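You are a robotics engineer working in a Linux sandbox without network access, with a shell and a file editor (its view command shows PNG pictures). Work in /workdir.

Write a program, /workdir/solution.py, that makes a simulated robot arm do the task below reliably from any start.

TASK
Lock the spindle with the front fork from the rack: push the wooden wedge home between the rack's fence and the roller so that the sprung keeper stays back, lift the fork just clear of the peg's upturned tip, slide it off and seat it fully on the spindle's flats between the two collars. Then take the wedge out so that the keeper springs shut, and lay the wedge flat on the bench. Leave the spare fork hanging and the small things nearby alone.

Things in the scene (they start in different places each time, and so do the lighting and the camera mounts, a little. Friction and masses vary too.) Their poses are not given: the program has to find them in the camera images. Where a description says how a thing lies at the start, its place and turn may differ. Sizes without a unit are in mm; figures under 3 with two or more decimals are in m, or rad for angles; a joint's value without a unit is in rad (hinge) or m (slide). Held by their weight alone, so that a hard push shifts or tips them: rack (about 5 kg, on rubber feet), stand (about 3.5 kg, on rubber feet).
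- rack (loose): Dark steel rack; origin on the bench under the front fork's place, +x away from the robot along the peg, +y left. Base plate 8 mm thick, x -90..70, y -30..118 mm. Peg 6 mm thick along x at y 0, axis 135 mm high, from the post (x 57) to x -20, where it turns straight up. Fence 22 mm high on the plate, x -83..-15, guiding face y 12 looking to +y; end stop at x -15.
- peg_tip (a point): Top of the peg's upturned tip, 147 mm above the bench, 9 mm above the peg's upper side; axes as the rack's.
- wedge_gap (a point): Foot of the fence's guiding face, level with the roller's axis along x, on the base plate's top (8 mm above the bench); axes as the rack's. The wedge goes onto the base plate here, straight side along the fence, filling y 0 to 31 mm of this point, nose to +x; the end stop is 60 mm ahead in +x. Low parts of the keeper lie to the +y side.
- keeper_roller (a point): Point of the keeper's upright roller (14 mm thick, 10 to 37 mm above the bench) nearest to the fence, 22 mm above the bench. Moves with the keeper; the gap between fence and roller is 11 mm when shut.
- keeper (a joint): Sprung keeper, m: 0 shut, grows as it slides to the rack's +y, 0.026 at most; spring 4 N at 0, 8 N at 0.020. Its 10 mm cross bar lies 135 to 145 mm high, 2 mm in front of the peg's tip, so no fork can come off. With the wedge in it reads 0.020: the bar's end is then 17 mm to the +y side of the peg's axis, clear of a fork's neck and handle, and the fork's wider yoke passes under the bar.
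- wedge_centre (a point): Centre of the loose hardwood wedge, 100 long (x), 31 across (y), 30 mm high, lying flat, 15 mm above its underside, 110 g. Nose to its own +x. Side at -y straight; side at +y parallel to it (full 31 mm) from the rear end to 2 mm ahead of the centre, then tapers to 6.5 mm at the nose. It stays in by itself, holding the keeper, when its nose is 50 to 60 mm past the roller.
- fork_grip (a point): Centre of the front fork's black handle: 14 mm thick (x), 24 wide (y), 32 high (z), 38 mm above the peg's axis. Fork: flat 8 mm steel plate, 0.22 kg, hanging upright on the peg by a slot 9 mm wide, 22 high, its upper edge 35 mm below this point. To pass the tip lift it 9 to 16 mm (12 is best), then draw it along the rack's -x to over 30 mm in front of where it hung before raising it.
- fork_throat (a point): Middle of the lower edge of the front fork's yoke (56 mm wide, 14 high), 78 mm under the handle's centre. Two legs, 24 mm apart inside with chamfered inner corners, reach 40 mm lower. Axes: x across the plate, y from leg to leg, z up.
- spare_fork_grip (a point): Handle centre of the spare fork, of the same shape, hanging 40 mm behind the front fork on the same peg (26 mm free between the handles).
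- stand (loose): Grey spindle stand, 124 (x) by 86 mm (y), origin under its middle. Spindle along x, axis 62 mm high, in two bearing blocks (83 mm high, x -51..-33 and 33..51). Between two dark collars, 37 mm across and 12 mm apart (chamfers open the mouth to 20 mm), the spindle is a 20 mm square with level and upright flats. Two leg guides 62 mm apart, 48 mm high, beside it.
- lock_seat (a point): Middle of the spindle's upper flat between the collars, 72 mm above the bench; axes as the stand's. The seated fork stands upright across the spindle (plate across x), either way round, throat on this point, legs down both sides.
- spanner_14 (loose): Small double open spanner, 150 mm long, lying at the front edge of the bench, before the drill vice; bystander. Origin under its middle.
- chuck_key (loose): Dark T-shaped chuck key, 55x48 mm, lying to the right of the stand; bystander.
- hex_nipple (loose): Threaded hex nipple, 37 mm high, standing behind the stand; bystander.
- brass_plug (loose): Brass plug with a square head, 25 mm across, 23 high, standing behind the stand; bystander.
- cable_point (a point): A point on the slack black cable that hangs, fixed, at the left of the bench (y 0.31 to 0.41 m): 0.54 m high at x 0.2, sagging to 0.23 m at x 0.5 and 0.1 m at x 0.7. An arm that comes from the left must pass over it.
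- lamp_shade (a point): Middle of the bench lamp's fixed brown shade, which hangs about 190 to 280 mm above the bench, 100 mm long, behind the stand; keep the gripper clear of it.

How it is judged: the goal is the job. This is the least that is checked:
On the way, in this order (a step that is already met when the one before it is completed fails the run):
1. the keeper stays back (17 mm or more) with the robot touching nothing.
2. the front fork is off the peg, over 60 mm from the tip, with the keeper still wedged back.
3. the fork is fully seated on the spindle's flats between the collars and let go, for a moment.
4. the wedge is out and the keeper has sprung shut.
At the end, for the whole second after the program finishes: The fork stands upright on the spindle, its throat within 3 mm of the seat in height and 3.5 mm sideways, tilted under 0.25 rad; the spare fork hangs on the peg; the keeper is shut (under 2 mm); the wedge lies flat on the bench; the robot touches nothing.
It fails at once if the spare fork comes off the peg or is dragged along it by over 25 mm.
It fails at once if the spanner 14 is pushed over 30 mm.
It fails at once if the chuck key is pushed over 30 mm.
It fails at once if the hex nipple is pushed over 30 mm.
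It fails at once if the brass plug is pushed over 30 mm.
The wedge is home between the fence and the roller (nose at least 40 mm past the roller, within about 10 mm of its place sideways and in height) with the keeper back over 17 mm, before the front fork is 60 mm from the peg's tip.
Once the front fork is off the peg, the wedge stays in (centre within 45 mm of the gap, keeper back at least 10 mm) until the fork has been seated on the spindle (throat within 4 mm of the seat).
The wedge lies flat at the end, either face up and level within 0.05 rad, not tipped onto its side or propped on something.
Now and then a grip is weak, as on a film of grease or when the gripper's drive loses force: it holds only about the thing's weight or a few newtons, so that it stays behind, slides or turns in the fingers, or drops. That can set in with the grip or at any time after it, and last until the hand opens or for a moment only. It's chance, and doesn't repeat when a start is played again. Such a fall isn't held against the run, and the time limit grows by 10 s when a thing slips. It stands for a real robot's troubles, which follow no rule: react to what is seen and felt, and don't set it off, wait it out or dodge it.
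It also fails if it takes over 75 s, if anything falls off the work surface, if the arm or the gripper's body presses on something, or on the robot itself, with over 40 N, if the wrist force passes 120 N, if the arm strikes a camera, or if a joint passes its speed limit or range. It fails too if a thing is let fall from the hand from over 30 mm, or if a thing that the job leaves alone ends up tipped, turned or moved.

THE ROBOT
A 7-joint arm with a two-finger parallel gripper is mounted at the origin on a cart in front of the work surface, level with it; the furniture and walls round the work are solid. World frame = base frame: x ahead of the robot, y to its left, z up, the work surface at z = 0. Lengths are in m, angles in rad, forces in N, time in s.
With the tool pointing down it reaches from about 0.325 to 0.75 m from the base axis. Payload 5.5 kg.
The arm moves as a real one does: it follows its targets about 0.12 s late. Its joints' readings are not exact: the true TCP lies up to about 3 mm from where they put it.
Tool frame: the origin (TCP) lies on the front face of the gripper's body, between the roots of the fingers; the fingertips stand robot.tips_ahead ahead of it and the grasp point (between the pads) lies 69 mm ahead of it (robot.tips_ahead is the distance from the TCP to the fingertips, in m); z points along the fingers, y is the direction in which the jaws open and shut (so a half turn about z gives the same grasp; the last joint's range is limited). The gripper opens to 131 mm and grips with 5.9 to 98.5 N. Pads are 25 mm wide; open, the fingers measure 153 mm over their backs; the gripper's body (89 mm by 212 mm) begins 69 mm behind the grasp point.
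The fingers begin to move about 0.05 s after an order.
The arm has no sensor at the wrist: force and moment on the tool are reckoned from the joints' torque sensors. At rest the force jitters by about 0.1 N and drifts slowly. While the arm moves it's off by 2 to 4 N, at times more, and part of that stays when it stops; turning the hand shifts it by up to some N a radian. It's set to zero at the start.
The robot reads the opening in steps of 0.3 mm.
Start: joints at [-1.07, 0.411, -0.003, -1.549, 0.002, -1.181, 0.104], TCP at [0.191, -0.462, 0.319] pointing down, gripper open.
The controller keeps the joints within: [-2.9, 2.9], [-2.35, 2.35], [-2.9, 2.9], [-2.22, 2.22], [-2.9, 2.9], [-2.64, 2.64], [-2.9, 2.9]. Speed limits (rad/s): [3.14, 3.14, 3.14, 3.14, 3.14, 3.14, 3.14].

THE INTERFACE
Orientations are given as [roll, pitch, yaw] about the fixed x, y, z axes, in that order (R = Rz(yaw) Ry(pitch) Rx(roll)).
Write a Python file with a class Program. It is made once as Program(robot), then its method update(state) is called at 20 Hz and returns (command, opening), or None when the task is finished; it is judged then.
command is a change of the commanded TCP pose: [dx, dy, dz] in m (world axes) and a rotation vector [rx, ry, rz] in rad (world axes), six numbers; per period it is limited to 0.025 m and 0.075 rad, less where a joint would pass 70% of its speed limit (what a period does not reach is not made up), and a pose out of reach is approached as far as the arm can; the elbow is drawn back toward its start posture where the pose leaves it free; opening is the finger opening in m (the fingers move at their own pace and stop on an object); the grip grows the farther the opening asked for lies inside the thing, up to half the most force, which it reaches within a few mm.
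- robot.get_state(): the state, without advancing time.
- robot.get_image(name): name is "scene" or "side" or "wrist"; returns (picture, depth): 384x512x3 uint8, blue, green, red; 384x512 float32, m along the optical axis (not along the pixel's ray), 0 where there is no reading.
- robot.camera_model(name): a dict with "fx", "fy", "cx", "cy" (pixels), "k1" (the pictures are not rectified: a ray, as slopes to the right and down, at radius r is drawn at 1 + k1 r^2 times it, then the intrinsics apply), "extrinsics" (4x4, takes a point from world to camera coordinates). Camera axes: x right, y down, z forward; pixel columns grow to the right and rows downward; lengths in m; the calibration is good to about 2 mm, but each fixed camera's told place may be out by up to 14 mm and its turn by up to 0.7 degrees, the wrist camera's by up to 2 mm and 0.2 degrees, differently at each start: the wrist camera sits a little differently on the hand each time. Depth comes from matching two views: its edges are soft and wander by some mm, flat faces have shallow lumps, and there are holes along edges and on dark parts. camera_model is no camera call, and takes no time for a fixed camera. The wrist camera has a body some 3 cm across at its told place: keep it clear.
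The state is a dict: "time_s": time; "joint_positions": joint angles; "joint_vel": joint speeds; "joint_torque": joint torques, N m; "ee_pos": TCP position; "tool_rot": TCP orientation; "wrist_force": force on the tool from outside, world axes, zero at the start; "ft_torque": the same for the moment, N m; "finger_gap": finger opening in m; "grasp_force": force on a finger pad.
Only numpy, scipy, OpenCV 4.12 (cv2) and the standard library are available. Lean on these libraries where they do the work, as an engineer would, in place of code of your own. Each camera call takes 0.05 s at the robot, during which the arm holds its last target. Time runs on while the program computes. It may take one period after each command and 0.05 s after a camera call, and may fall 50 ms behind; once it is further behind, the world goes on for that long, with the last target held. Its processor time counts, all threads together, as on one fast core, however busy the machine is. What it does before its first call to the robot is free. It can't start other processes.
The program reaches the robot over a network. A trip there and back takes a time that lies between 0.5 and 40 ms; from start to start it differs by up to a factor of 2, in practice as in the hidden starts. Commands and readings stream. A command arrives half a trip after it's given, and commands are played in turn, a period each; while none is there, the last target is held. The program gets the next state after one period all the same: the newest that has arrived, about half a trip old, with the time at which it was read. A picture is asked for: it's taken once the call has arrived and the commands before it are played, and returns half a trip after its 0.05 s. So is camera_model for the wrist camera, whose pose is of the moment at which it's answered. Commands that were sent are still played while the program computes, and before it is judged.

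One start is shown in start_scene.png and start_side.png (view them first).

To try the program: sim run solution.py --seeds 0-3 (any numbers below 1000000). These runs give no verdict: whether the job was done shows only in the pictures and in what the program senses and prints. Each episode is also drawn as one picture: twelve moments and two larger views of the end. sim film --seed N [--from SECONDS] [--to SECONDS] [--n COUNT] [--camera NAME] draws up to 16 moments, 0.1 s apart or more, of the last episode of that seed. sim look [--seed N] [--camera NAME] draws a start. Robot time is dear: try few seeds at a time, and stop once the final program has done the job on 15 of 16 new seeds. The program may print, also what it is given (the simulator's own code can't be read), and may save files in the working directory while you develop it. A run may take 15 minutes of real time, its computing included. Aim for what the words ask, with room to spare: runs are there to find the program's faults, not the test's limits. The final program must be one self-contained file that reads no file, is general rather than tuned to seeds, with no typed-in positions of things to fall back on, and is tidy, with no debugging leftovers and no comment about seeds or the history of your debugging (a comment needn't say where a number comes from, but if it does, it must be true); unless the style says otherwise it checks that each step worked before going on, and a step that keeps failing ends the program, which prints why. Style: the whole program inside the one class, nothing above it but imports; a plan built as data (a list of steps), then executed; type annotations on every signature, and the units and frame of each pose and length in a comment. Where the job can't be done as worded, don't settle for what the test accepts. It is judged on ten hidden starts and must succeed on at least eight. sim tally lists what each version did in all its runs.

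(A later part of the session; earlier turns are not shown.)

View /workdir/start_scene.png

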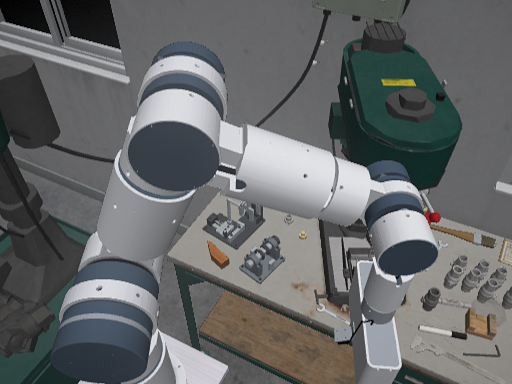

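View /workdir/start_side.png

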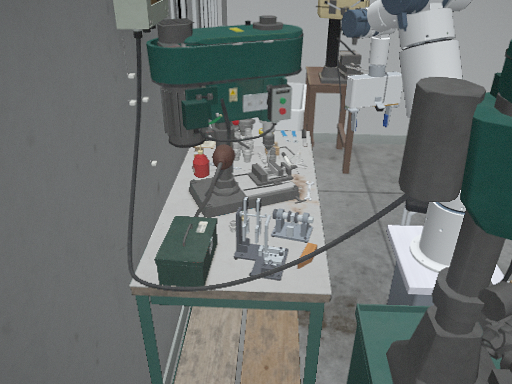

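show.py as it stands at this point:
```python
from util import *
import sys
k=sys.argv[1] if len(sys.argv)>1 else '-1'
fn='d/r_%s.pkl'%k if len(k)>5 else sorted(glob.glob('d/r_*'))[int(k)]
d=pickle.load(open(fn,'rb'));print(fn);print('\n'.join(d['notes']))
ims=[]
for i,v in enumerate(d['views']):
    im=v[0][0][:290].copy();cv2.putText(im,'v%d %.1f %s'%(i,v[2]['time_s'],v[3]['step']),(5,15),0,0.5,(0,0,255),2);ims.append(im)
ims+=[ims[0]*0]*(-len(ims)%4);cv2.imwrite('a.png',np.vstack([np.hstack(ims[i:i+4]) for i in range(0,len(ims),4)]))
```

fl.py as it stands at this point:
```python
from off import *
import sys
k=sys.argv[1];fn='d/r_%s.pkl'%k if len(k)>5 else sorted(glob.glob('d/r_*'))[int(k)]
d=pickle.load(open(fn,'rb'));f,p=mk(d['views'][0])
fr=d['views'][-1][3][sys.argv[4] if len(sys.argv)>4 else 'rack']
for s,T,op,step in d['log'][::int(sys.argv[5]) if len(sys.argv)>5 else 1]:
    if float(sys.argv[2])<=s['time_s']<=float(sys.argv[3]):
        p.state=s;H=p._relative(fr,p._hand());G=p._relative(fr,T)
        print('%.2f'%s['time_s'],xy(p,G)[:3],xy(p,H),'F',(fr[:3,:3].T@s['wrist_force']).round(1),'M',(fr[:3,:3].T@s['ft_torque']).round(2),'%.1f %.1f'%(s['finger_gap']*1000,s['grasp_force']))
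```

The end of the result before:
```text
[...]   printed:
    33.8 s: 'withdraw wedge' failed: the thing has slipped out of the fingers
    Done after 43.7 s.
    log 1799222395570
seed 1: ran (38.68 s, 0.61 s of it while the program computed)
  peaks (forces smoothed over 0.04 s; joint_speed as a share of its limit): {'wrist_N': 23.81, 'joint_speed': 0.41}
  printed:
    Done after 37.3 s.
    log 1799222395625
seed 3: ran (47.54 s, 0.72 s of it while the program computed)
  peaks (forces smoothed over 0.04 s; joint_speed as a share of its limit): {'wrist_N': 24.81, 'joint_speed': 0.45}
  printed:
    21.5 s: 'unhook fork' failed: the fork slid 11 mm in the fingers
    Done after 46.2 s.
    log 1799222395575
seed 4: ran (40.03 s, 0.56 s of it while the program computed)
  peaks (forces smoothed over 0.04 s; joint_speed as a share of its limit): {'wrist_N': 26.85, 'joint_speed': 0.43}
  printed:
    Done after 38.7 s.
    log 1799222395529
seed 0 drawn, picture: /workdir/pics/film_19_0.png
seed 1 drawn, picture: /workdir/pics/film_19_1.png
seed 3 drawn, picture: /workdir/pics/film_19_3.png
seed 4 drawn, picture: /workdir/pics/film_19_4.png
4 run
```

```bash
cd /workdir; python3 show.py 1799222395575 | cut -c1-200; cp a.png b.png; python3 fl.py 1799222395575 19.6 23.5 rack 2;  python3 show.py 1799222395570 | cut -c1-200| tail -14; python3 fl.py 1799222395570 31.5 34.2 rack 2
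```

View /workdir/b.png

View /workdir/pics/film_19_1.png

```text
d/r_1799222395575.pkl
0.0 STEP survey
2.8   v0 finger pads 462.1 -4.5 236.9 -0.7 -13.8 -0.7 ag 0.83 | rack 462.1 -4.5 236.9 -0.7 -13.8 -0.7 | stand 462.1 -4.5 236.9 -0.7 -13.8 -0.7 | hand 0.6 -1.2 1.1 -0.0 0.0 0.0
2.8   v1 rack 611.1 48.7 -0.3 0.0 0.0 -9.4 ag 0.84 | rack 611.1 48.7 -0.3 0.0 0.0 -9.4 | stand 611.1 48.7 -0.3 0.0 0.0 -9.4 | hand 146.3 52.2 -238.1 0.5 13.8 -8.7
2.8   v1 stand 515.1 -149.2 -0.3 0.0 0.0 266.4 ag 0.95 | rack -94.2 -198.8 0.0 0.0 0.0 275.8 | stand 515.1 -149.2 -0.3 0.0 0.0 266.4 | hand 50.5 -145.8 -236.9 4.2 13.2 267.1
2.8   v1 wedge 458.1 49.4 14.2 -3.6 1.2 1131.6 ag 1.00 | rack -153.1 -0.8 14.6 -3.6 1.2 1141.0 | stand -2.7 206.6 14.6 -3.6 1.2 865.2 | hand -6.5 52.8 -221.4 9.1 6.5 1132.4
3.4 STEP grasp wedge
5.8   v2 wedge 457.2 49.0 14.5 -10.1 1.8 1133.8 ag 1.00 | rack -153.9 -1.2 14.8 -10.1 1.8 1143.2 | stand -3.6 206.5 14.8 -10.1 1.8 867.4 | hand 38.2 0.5 -47.7 -9.6 1.9 2.1
7.5 STEP aim wedge
10.3   v3 rack 611.0 48.4 0.3 0.0 0.0 -7.6 ag 0.87 | rack -0.1 -0.3 0.6 0.0 0.0 1.8 | stand 144.6 165.4 0.6 0.0 0.0 -274.0 | hand 185.6 -29.6 -35.4 0.3 1.8 2.1
10.3   v3 wedge 463.9 79.8 27.6 3.0 1.5 -3.6 ag 1.00 | rack -147.3 30.3 27.3 3.0 1.5 4.0 | stand 10.9 234.4 27.9 3.0 1.5 -270.0 | hand 38.3 0.3 -7.8 3.3 3.2 6.1
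10.3 STEP push wedge home
15.4   v4 rack 611.0 48.2 -0.1 0.0 0.0 -9.1 ag 0.81 | rack 0.0 -0.2 -0.4 0.0 0.0 -1.5 | stand 144.5 165.2 0.3 0.0 0.0 -275.5 | hand 108.1 -28.1 -73.7 -0.3 4.6 3.9
15.4   v4 wedge 541.4 76.6 23.1 -3.9 -2.6 -4.9 ag 1.00 | rack -69.9 27.8 23.1 -3.9 -2.6 4.2 | stand 84.8 211.0 23.4 -3.9 -2.6 -271.2 | hand 38.2 -0.6 -50.2 -4.1 2.0 8.1
15.4   keeper 19.2
15.4 STEP grasp fork
18.0   v5 rack 611.3 49.6 -0.9 0.0 0.0 -6.5 ag 0.74 | rack 0.3 1.3 -0.8 0.0 0.0 2.6 | stand 145.2 166.4 -0.5 0.0 0.0 -272.9 | hand 35.6 -0.2 -224.2 151.1 -0.1 -1568.6
18.0   v5 fork 608.4 49.1 172.5 1.0 -7.1 -6.5 ag 0.88 | rack -2.9 -0.4 173.4 1.0 -7.1 0.1 | stand 142.2 166.8 172.8 1.0 -7.1 -272.8 | hand 9.1 2.6 -52.9 152.1 -7.1 -1569.6
20.4 STEP unhook fork
21.5   v6 fork 607.8 49.9 173.3 -11.8 1.3 -6.5 ag 0.92 | rack -3.5 0.3 174.2 -11.8 1.3 -0.0 | stand 141.9 167.7 173.6 -11.8 1.3 -272.9 | hand 1.7 0.1 -6.5 138.6 -0.0 -1570.8
23.7 STEP grasp fork
24.8   v7 rack 611.5 49.1 -0.7 0.0 0.0 -6.6 ag 0.76 | rack 0.2 -0.5 0.2 0.0 0.0 -0.1 | stand 145.2 165.9 -0.3 0.0 0.0 -273.0 | hand 34.3 0.1 -223.2 150.5 0.2 -1569.8
24.8   v7 fork 608.9 49.7 173.1 -16.2 2.0 -7.0 ag 0.88 | rack -2.6 0.6 173.7 -16.2 2.0 -0.4 | stand 142.8 167.2 173.4 -16.2 2.0 -273.4 | hand 8.9 2.7 -51.4 134.2 2.2 -1570.0
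26.8 STEP unhook fork
27.8   v8 fork 608.5 49.8 184.3 4.5 0.6 -7.0 ag 0.88 | rack -3.1 0.7 185.0 4.5 0.6 -0.3 | stand 142.4 167.4 184.7 4.5 0.6 -273.3 | hand -0.2 0.1 3.7 155.4 0.0 -1570.8
29.0 STEP seat fork
31.6   v9 fork 514.5 -149.2 221.8 0.6 0.3 265.9 ag 0.88 | rack -95.7 -198.9 222.5 0.6 0.3 272.5 | stand -0.6 0.2 222.2 0.6 0.3 -0.5 | hand -0.0 0.1 3.9 155.9 0.0 -1570.8
31.6   v9 stand 515.2 -150.3 -0.7 0.0 0.0 269.7 ag 0.90 | rack -95.0 -200.0 0.0 0.0 0.0 276.4 | stand -0.2 -1.0 -0.3 0.0 0.0 3.4 | hand 33.2 -0.4 -216.1 155.3 -0.9 -1567.0
34.4   v10 fork 515.1 -150.5 150.5 0.6 -0.5 268.7 ag 0.88 | rack -95.1 -200.3 151.2 0.6 -0.5 275.4 | stand -0.2 -0.2 151.2 0.6 -0.5 -1.0 | hand -0.3 0.2 3.7 157.3 0.0 -1570.8
35.7   v11 fork 515.2 -150.9 150.7 -0.9 4.7 270.0 ag 0.79 | rack -95.0 -200.6 151.3 -0.9 4.7 276.6 | stand -0.1 -0.6 151.3 -0.9 4.7 0.2 | hand 7.9 -0.4 -49.8 155.5 3.1 -1569.7
35.7 STEP grasp wedge again
38.9   v12 wedge 541.7 76.7 23.5 -6.4 -3.4 -5.4 ag 1.00 | rack -70.0 27.2 24.2 -6.4 -3.4 1.2 | stand 86.1 211.7 24.2 -6.4 -3.4 -275.1 | hand 39.5 0.1 -47.0 -6.1 -4.4 -0.6
40.5 STEP withdraw wedge
42.3   v13 wedge 464.3 78.8 25.9 -1.3 2.3 -4.3 ag 1.00 | rack -147.4 28.7 26.6 -1.3 2.3 2.3 | stand 12.0 234.4 26.6 -1.3 2.3 -274.1 | hand 39.6 0.0 -6.5 -1.3 -4.9 1.6
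42.3 STEP lay wedge down
46.2   v14 wedge 465.7 77.6 14.4 -24.1 4.1 -5.1 ag 1.00 | rack -146.0 27.5 15.1 -24.1 4.1 1.5 | stand 13.1 232.8 15.1 -24.1 4.1 -274.8 | hand -15.7 0.2 -187.9 -23.7 3.8 1.7
46.2   keeper -0.0
19.63 [ -3.1   0.  169.2] [  -3.5   -0.   169.    -6.7  149.5 1565.2] F [-1.6 -3.3 -0.8] M [-0.04  0.14  0.02] 27.9 0.0
19.73 [ -3.1   0.  169.2] [  -4.2   -0.2  168.6   -5.6  149.8 1566.2] F [-1.1 -1.9  0.3] M [0.09 0.1  0.01] 27.9 0.0
19.83 [ -3.1   0.  169.2] [  -4.9   -0.3  168.1   -4.1  150.1 1567.1] F [-0.7 -1.4  0.1] M [0.13 0.07 0.01] 27.9 0.0
19.93 [ -3.1   0.  169.2] [  -4.6   -0.3  168.2   -4.3  150.  1567.3] F [-1.  -0.4  0.7] M [0.21 0.08 0.02] 27.9 0.0
20.03 [ -3.1   0.  169.2] [  -3.9   -0.1  168.7   -5.8  149.7 1567.2] F [-2.5 -0.4  0.7] M [0.2  0.19 0.07] 27.9 0.0
20.13 [ -3.1   0.  169.2] [  -3.6   -0.1  168.9   -6.2  149.5 1567.2] F [-2.6 -1.5 -0.6] M [0.09 0.22 0.05] 27.9 0.0
20.23 [ -3.1   0.  169.2] [  -3.4    0.   169.    -6.7  149.3 1567.1] F [-2.8 -1.8 -0.6] M [0.07 0.27 0.05] 13.7 31.6
20.33 [ -3.1   0.  169.2] [  -3.4    0.   168.9   -6.6  149.3 1567.2] F [-4.  -2.3 -0.6] M [0.03 0.39 0.07] 13.7 49.2
20.43 [ -3.1   0.  169.2] [  -3.4    0.   169.    -6.7  149.3 1567.2] F [-4.2 -2.2 -0.8] M [0.04 0.43 0.07] 13.7 49.3
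20.53 [ -3.1   0.  169.7] [  -3.2    0.1  169.    -7.   149.2 1567.2] F [-3.3 -2.3 -2. ] M [0.01 0.3  0.06] 14.0 4.5
20.63 [ -3.1   0.  171.2] [  -3.1    0.2  169.2   -7.1  149.  1567.3] F [-3.6 -2.4 -2.2] M [0.01 0.45 0.04] 14.0 4.2
20.73 [ -3.1   0.  173.7] [  -2.2    0.6  169.9   -9.1  148.  1567.7] F [-4.6 -2.6 -1.1] M [0.04 0.46 0.07] 14.0 4.1
20.83 [ -3.1   0.  176.6] [  -2.1    0.5  171.6   -7.5  148.5 1568.5] F [-2.  -2.  -3.6] M [0.   0.07 0.08] 14.0 4.1
20.93 [ -3.1   0.  179.2] [  -2.5    0.3  173.6   -4.2  149.3 1569.2] F [-0.2 -1.7 -2.4] M [ 0.05 -0.1   0.03] 14.0 4.1
21.03 [ -3.1   0.  180.7] [  -3.1    0.1  175.5   -0.5  150.  1570.1] F [-0.3 -2.2 -2.4] M [ 0.01 -0.09  0.04] 14.0 4.1
21.13 [ -3.1   0.  181.1] [  -3.4    0.   177.1    2.   150.4 1570.9] F [-1.9 -2.  -2.7] M [0.02 0.01 0.08] 14.0 4.1
21.23 [ -3.1   0.  181.2] [  -3.6    0.   178.1    3.1  150.6 1571.2] F [-1.7 -2.5 -2. ] M [ 0.02 -0.01  0.08] 14.0 4.1
21.33 [ -3.1   0.  181.2] [  -3.6   -0.   179.5    2.4  150.6 1571.2] F [-1.4 -2.3 -2.2] M [0.02 0.08 0.02] 14.0 4.1
21.43 [ -3.1   0.  181.2] [  -3.6   -0.   180.2    1.7  150.5 1571.1] F [-0.8 -3.2 -2.8] M [-0.07  0.13 -0.03] 14.0 4.1
21.58 [ -3.1   0.  181. ] [  -3.5    0.   180.7    1.2  150.4 1570.9] F [-1.9 -3.1 -2.9] M [-0.07  0.3  -0.01] 14.0 4.1
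21.68 [ -3.1   0.  180.5] [  -3.5    0.   180.9    0.9  150.3 1571. ] F [-2.2 -2.9 -2.9] M [-0.05  0.34  0.01] 14.0 4.1
21.78 [ -3.1   0.  179.9] [  -3.5   -0.   181.1    0.5  150.4 1570.8] F [-1.8 -2.6 -2.1] M [-0.    0.28 -0.01] 14.0 4.1
21.88 [ -3.1   0.  179.5] [  -3.6   -0.2  181.3    0.3  150.7 1570.7] F [-0.9 -2.1 -2. ] M [0.04 0.1  0.01] 14.0 4.1
21.98 [ -3.1   0.  179.4] [  -3.6   -0.3  181.4   -0.2  150.7 1570.5] F [-1.7 -2.2 -1.9] M [-0.01  0.25 -0.  ] 14.0 4.1
22.08 [ -3.1   0.  179.4] [  -3.5   -0.1  181.4   -1.   150.3 1570.4] F [-2.2 -1.9 -2.7] M [ 0.01  0.36 -0.01] 14.0 4.1
22.18 [ -3.1   0.  179.4] [  -2.9    0.1  181.6   -2.5  149.7 1570.3] F [-2.1 -2.8 -2.6] M [-0.03  0.32 -0.01] 14.0 4.1
22.28 [ -3.1   0.  179.4] [  -2.6    0.1  181.8   -3.3  149.7 1570.2] F [-2.4 -1.7 -0.9] M [ 0.04  0.37 -0.01] 14.0 4.1
22.38 [ -3.1   0.  179.4] [  -2.6    0.1  180.9   -2.5  149.7 1570.5] F [-2.8 -2.2 -0.3] M [0.04 0.25 0.04] 14.0 4.1
22.48 [ -3.1   0.  179.4] [  -2.7    0.1  180.2   -1.7  149.9 1570.7] F [-2.9 -1.9 -0.4] M [0.06 0.15 0.09] 14.0 4.1
22.58 [ -3.1   0.  179.4] [  -2.9    0.1  179.8   -0.9  150.  1570.8] F [-2.7 -2.2 -1. ] M [0.03 0.23 0.06] 19.2 0.0
22.68 [ -3.1   0.  179.4] [  -3.     0.1  179.5   -0.4  150.  1570.8] F [-2.6 -2.6 -0.7] M [0.02 0.19 0.05] 26.9 0.0
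22.78 [ -3.1   0.  180.2] [  -3.     0.1  179.5   -0.5  150.1 1570.8] F [-2.1 -2.4 -0.7] M [0.04 0.17 0.05] 27.9 0.0
22.88 [ -3.1   0.  184.9] [  -2.9    0.2  179.6   -0.6  149.9 1571. ] F [-2.1 -2.4 -0.8] M [0.04 0.17 0.03] 27.9 0.0
22.98 [ -3.1   0.  195.2] [  -2.4    0.5  180.6   -0.9  149.4 1571.4] F [-0.3 -3.  -1.5] M [-0.02  0.04  0.  ] 27.9 0.0
23.08 [ -3.1   0.  209.3] [  -4.3   -0.5  184.2    6.8  152.  1571.7] F [-1.4 -1.8 -3.8] M [0.05 0.13 0.01] 27.9 0.0
23.18 [ -3.1   0.  222.5] [  -4.3   -1.5  197.1    5.5  154.2 1570.4] F [-1.9 -1.2 -2.6] M [0.08 0.16 0.04] 27.9 0.0
23.28 [ -3.1   0.  231. ] [  -2.9   -1.4  213.7   -0.7  154.4 1569.6] F [-0.9 -3.3 -2.9] M [-0.13  0.1   0.  ] 27.9 0.0
23.38 [ -3.1   0.  234.1] [  -2.7    0.1  225.5   -2.   152.5 1571. ] F [-2.3 -2.9 -3. ] M [-0.11  0.21  0.04] 27.9 0.0
23.48 [ -3.1   0.  234.4] [  -2.7    0.3  231.9   -1.8  151.4 1571.1] F [-0.9 -0.7 -2. ] M [0.07 0.1  0.02] 27.9 0.0
24.6   v7 fork 491.4 -166.5 221.0 0.7 -1.0 -201.6 ag 0.92 | rack -54.3 -224.9 222.7 0.7 -1.0 -24.8 | stand 0.0 -0.2 222.4 0.7 -1.0 -0.6 | hand -0.7 0.1 5.0 152.1 0.0 -1570.8
24.6   v7 stand 491.2 -167.6 -1.6 0.0 0.0 -196.1 ag 0.89 | rack -54.3 -226.1 0.1 0.0 0.0 -19.2 | stand 0.1 -1.3 -0.2 0.0 0.0 4.9 | hand 31.7 0.2 -215.2 151.4 0.2 -1565.2
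27.3   v8 fork 491.2 -167.9 150.3 -0.2 -0.3 -195.2 ag 0.85 | rack -54.2 -226.4 152.0 -0.2 -0.3 -18.4 | stand 0.0 -0.3 151.9 -0.2 -0.3 0.8 | hand -0.9 0.1 5.0 153.6 0.0 -1570.8
28.6   v9 fork 491.3 -168.4 149.9 3.5 -0.6 -195.8 ag 0.81 | rack -54.1 -226.8 151.7 3.5 -0.6 -19.0 | stand 0.2 -0.7 151.6 3.5 -0.6 0.2 | hand 7.5 -0.8 -49.1 157.9 -2.1 -1571.2
28.6 STEP grasp wedge again
31.6   v10 wedge 521.7 83.7 23.1 -5.3 -5.7 -174.1 ag 1.00 | rack -68.5 26.7 24.8 -5.3 -5.7 2.7 | stand -19.1 252.5 24.7 -5.3 -5.7 22.0 | hand 40.8 0.8 -45.3 -3.2 -9.7 2.0
33.1 STEP withdraw wedge
35.5 STEP grasp wedge again
36.1   v11 wedge 521.7 83.8 23.0 -6.7 -6.1 -174.2 ag 1.00 | rack -68.4 26.8 24.7 -6.7 -6.1 2.6 | stand -19.0 252.5 24.6 -6.7 -6.1 21.8 | hand 70.9 -1.3 -46.0 -5.8 -7.3 2.3
38.0 STEP withdraw wedge
39.9   v12 wedge 443.7 99.3 24.8 -5.2 2.7 -179.2 ag 1.00 | rack -148.0 28.3 26.6 -5.2 2.7 -2.4 | stand -98.6 252.5 26.5 -5.2 2.7 16.9 | hand 38.2 -0.2 -8.0 -4.9 -4.5 -1.9
39.9 STEP lay wedge down
43.7   v13 wedge 445.5 98.6 13.6 -9.5 2.3 -173.7 ag 1.00 | rack -146.1 28.0 15.3 -9.5 2.3 3.2 | stand -96.7 252.3 15.2 -9.5 2.3 22.4 | hand -15.7 0.7 -187.6 -9.1 1.8 2.1
43.7   keeper -1.1
31.55 [-107.9   26.5   72.3] [-109.1   25.9   70.1   -2.2    4.1    0.6] F [-5.3 -1.9  0.7] M [-0.25  0.89  0.22] 49.0 0.0
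31.71 [-107.9   26.5   71.3] [-108.5   26.2   71.2   -1.1    2.1    0.6] F [-4.8 -1.5  0.3] M [-0.23  0.8   0.21] 49.0 0.0
31.81 [-107.7   26.5   68.3] [-108.    26.4   71.4   -0.5    0.7    0.7] F [-5.6 -2.3  0.9] M [-0.36  0.93  0.23] 49.0 0.0
31.91 [-107.6   26.6   62.6] [-107.7   26.8   70.4    0.4   -0.5    1.2] F [-4.1 -2.4  0.4] M [-0.35  0.7   0.15] 49.0 0.0
32.01 [-107.5   26.6   55.4] [-106.    27.5   69.     3.3   -5.4    1.7] F [-5.7 -1.4  1.9] M [-0.16  0.93  0.24] 49.0 0.0
32.11 [-107.5   26.6   47.5] [-105.7   27.7   62.9    3.4   -5.8    2.3] F [-5.  -2.5  1.4] M [-0.35  0.83  0.2 ] 49.0 0.0
32.21 [-107.5   26.6   40.2] [-106.8   27.2   53.9    1.7   -2.3    2.6] F [-6.5 -1.4  1. ] M [-0.16  1.1   0.28] 49.0 0.0
32.31 [-107.5   26.6   35.2] [-107.4   26.8   45.2    0.5   -0.3    2.6] F [-5.2 -0.8  0.4] M [-0.06  0.9   0.24] 49.0 0.0
32.41 [-107.5   26.6   33.1] [-107.7   26.6   38.3   -0.1    0.8    2.7] F [-4.3  0.1 -1.1] M [-0.02  0.72  0.19] 49.0 0.0
32.51 [-107.5   26.6   32.8] [-107.9   26.5   34.3   -0.4    1.3    2.6] F [-5.4 -2.8 -0.7] M [-0.47  0.92  0.21] 49.0 0.0
32.61 [-107.5   26.6   32.8] [-107.6   26.6   33.    -0.3    0.6    2.7] F [-5.3 -4.4  0.8] M [-0.68  0.89  0.18] 49.0 0.0
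32.71 [-107.5   26.6   32.8] [-107.5   26.6   32.7   -0.2    0.4    2.7] F [-5.4 -3.4  1.9] M [-0.46  0.89  0.21] 49.0 0.0
32.81 [-107.5   26.6   32.8] [-107.8   26.5   32.3   -0.6    1.     2.7] F [-6.  -3.3  2.5] M [-0.43  0.99  0.24] 43.8 0.0
32.91 [-107.5   26.6   32.8] [-108.1   26.5   32.    -0.9    1.9    3.1] F [-8.1 -2.3  5.7] M [-0.13  1.33  0.34] 30.7 49.3
33.01 [-107.5   26.6   32.8] [-108.1   26.4   31.9   -1.2    2.2    3.2] F [-8.7 -1.5 11.1] M [0.01 1.34 0.31] 30.7 49.2
33.11 [-107.5   26.7   32.9] [-108.1   26.5   31.2   -1.2    2.4    3. ] F [-5.8 -1.2  3.2] M [0.05 0.94 0.27] 31.0 10.0
33.21 [-108.    27.    33.2] [-108.3   26.4   31.    -1.4    2.9    2.9] F [-5.4 -0.6  2.5] M [0.14 0.89 0.26] 31.0 6.6
33.31 [-110.3   27.6   33.8] [-108.3   26.5   30.9   -1.4    3.3    2.3] F [-5.2 -1.3  0.8] M [-0.06  0.86  0.25] 31.0 6.5
33.41 [-115.2   28.    34.1] [-108.6   26.5   32.1   -1.     3.3    0.9] F [-3.5 -3.3  0. ] M [-0.57  0.6   0.23] 31.0 6.5
33.51 [-121.9   28.1   34.2] [-111.2   26.4   33.2   -0.3    5.3   -1.4] F [-5.1  0.8 -1.8] M [0.24 0.86 0.33] 31.0 6.5
33.61 [-128.9   28.1   34.2] [-117.2   26.4   33.9   -1.5    8.7   -0.1] F [-2.2  0.3 -0.1] M [0.26 0.34 0.14] 31.0 6.5
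33.71 [-135.9   28.2   34.2] [-124.8   26.7   33.8   -2.3   10.7    1.7] F [-2.3 -5.5 -1. ] M [-1.23  0.35  0.08] 31.0 6.5
33.81 [-139.4   28.2   34.2] [-132.8   28.8   33.4    0.    12.1    3.2] F [-4.9 -3.1  0.7] M [-0.45  0.77  0.19] 26.0 0.0
33.91 [-139.4   28.2   33.7] [-138.6   30.6   33.8    1.7   10.6    4.6] F [-4.9 -4.   0.9] M [-0.61  0.75  0.13] 21.6 0.0
34.01 [-139.4   28.2   32.5] [-139.5   29.6   34.     0.9    8.8    3. ] F [-4.5 -2.7 -0.9] M [-0.47  0.75  0.17] 21.1 0.0
34.11 [-139.4   28.2   31.4] [-139.1   29.6   33.8    1.4    7.1    1.9] F [-4.8 -2.2 -0.2] M [-0.38  0.79  0.19] 21.1 0.0
```

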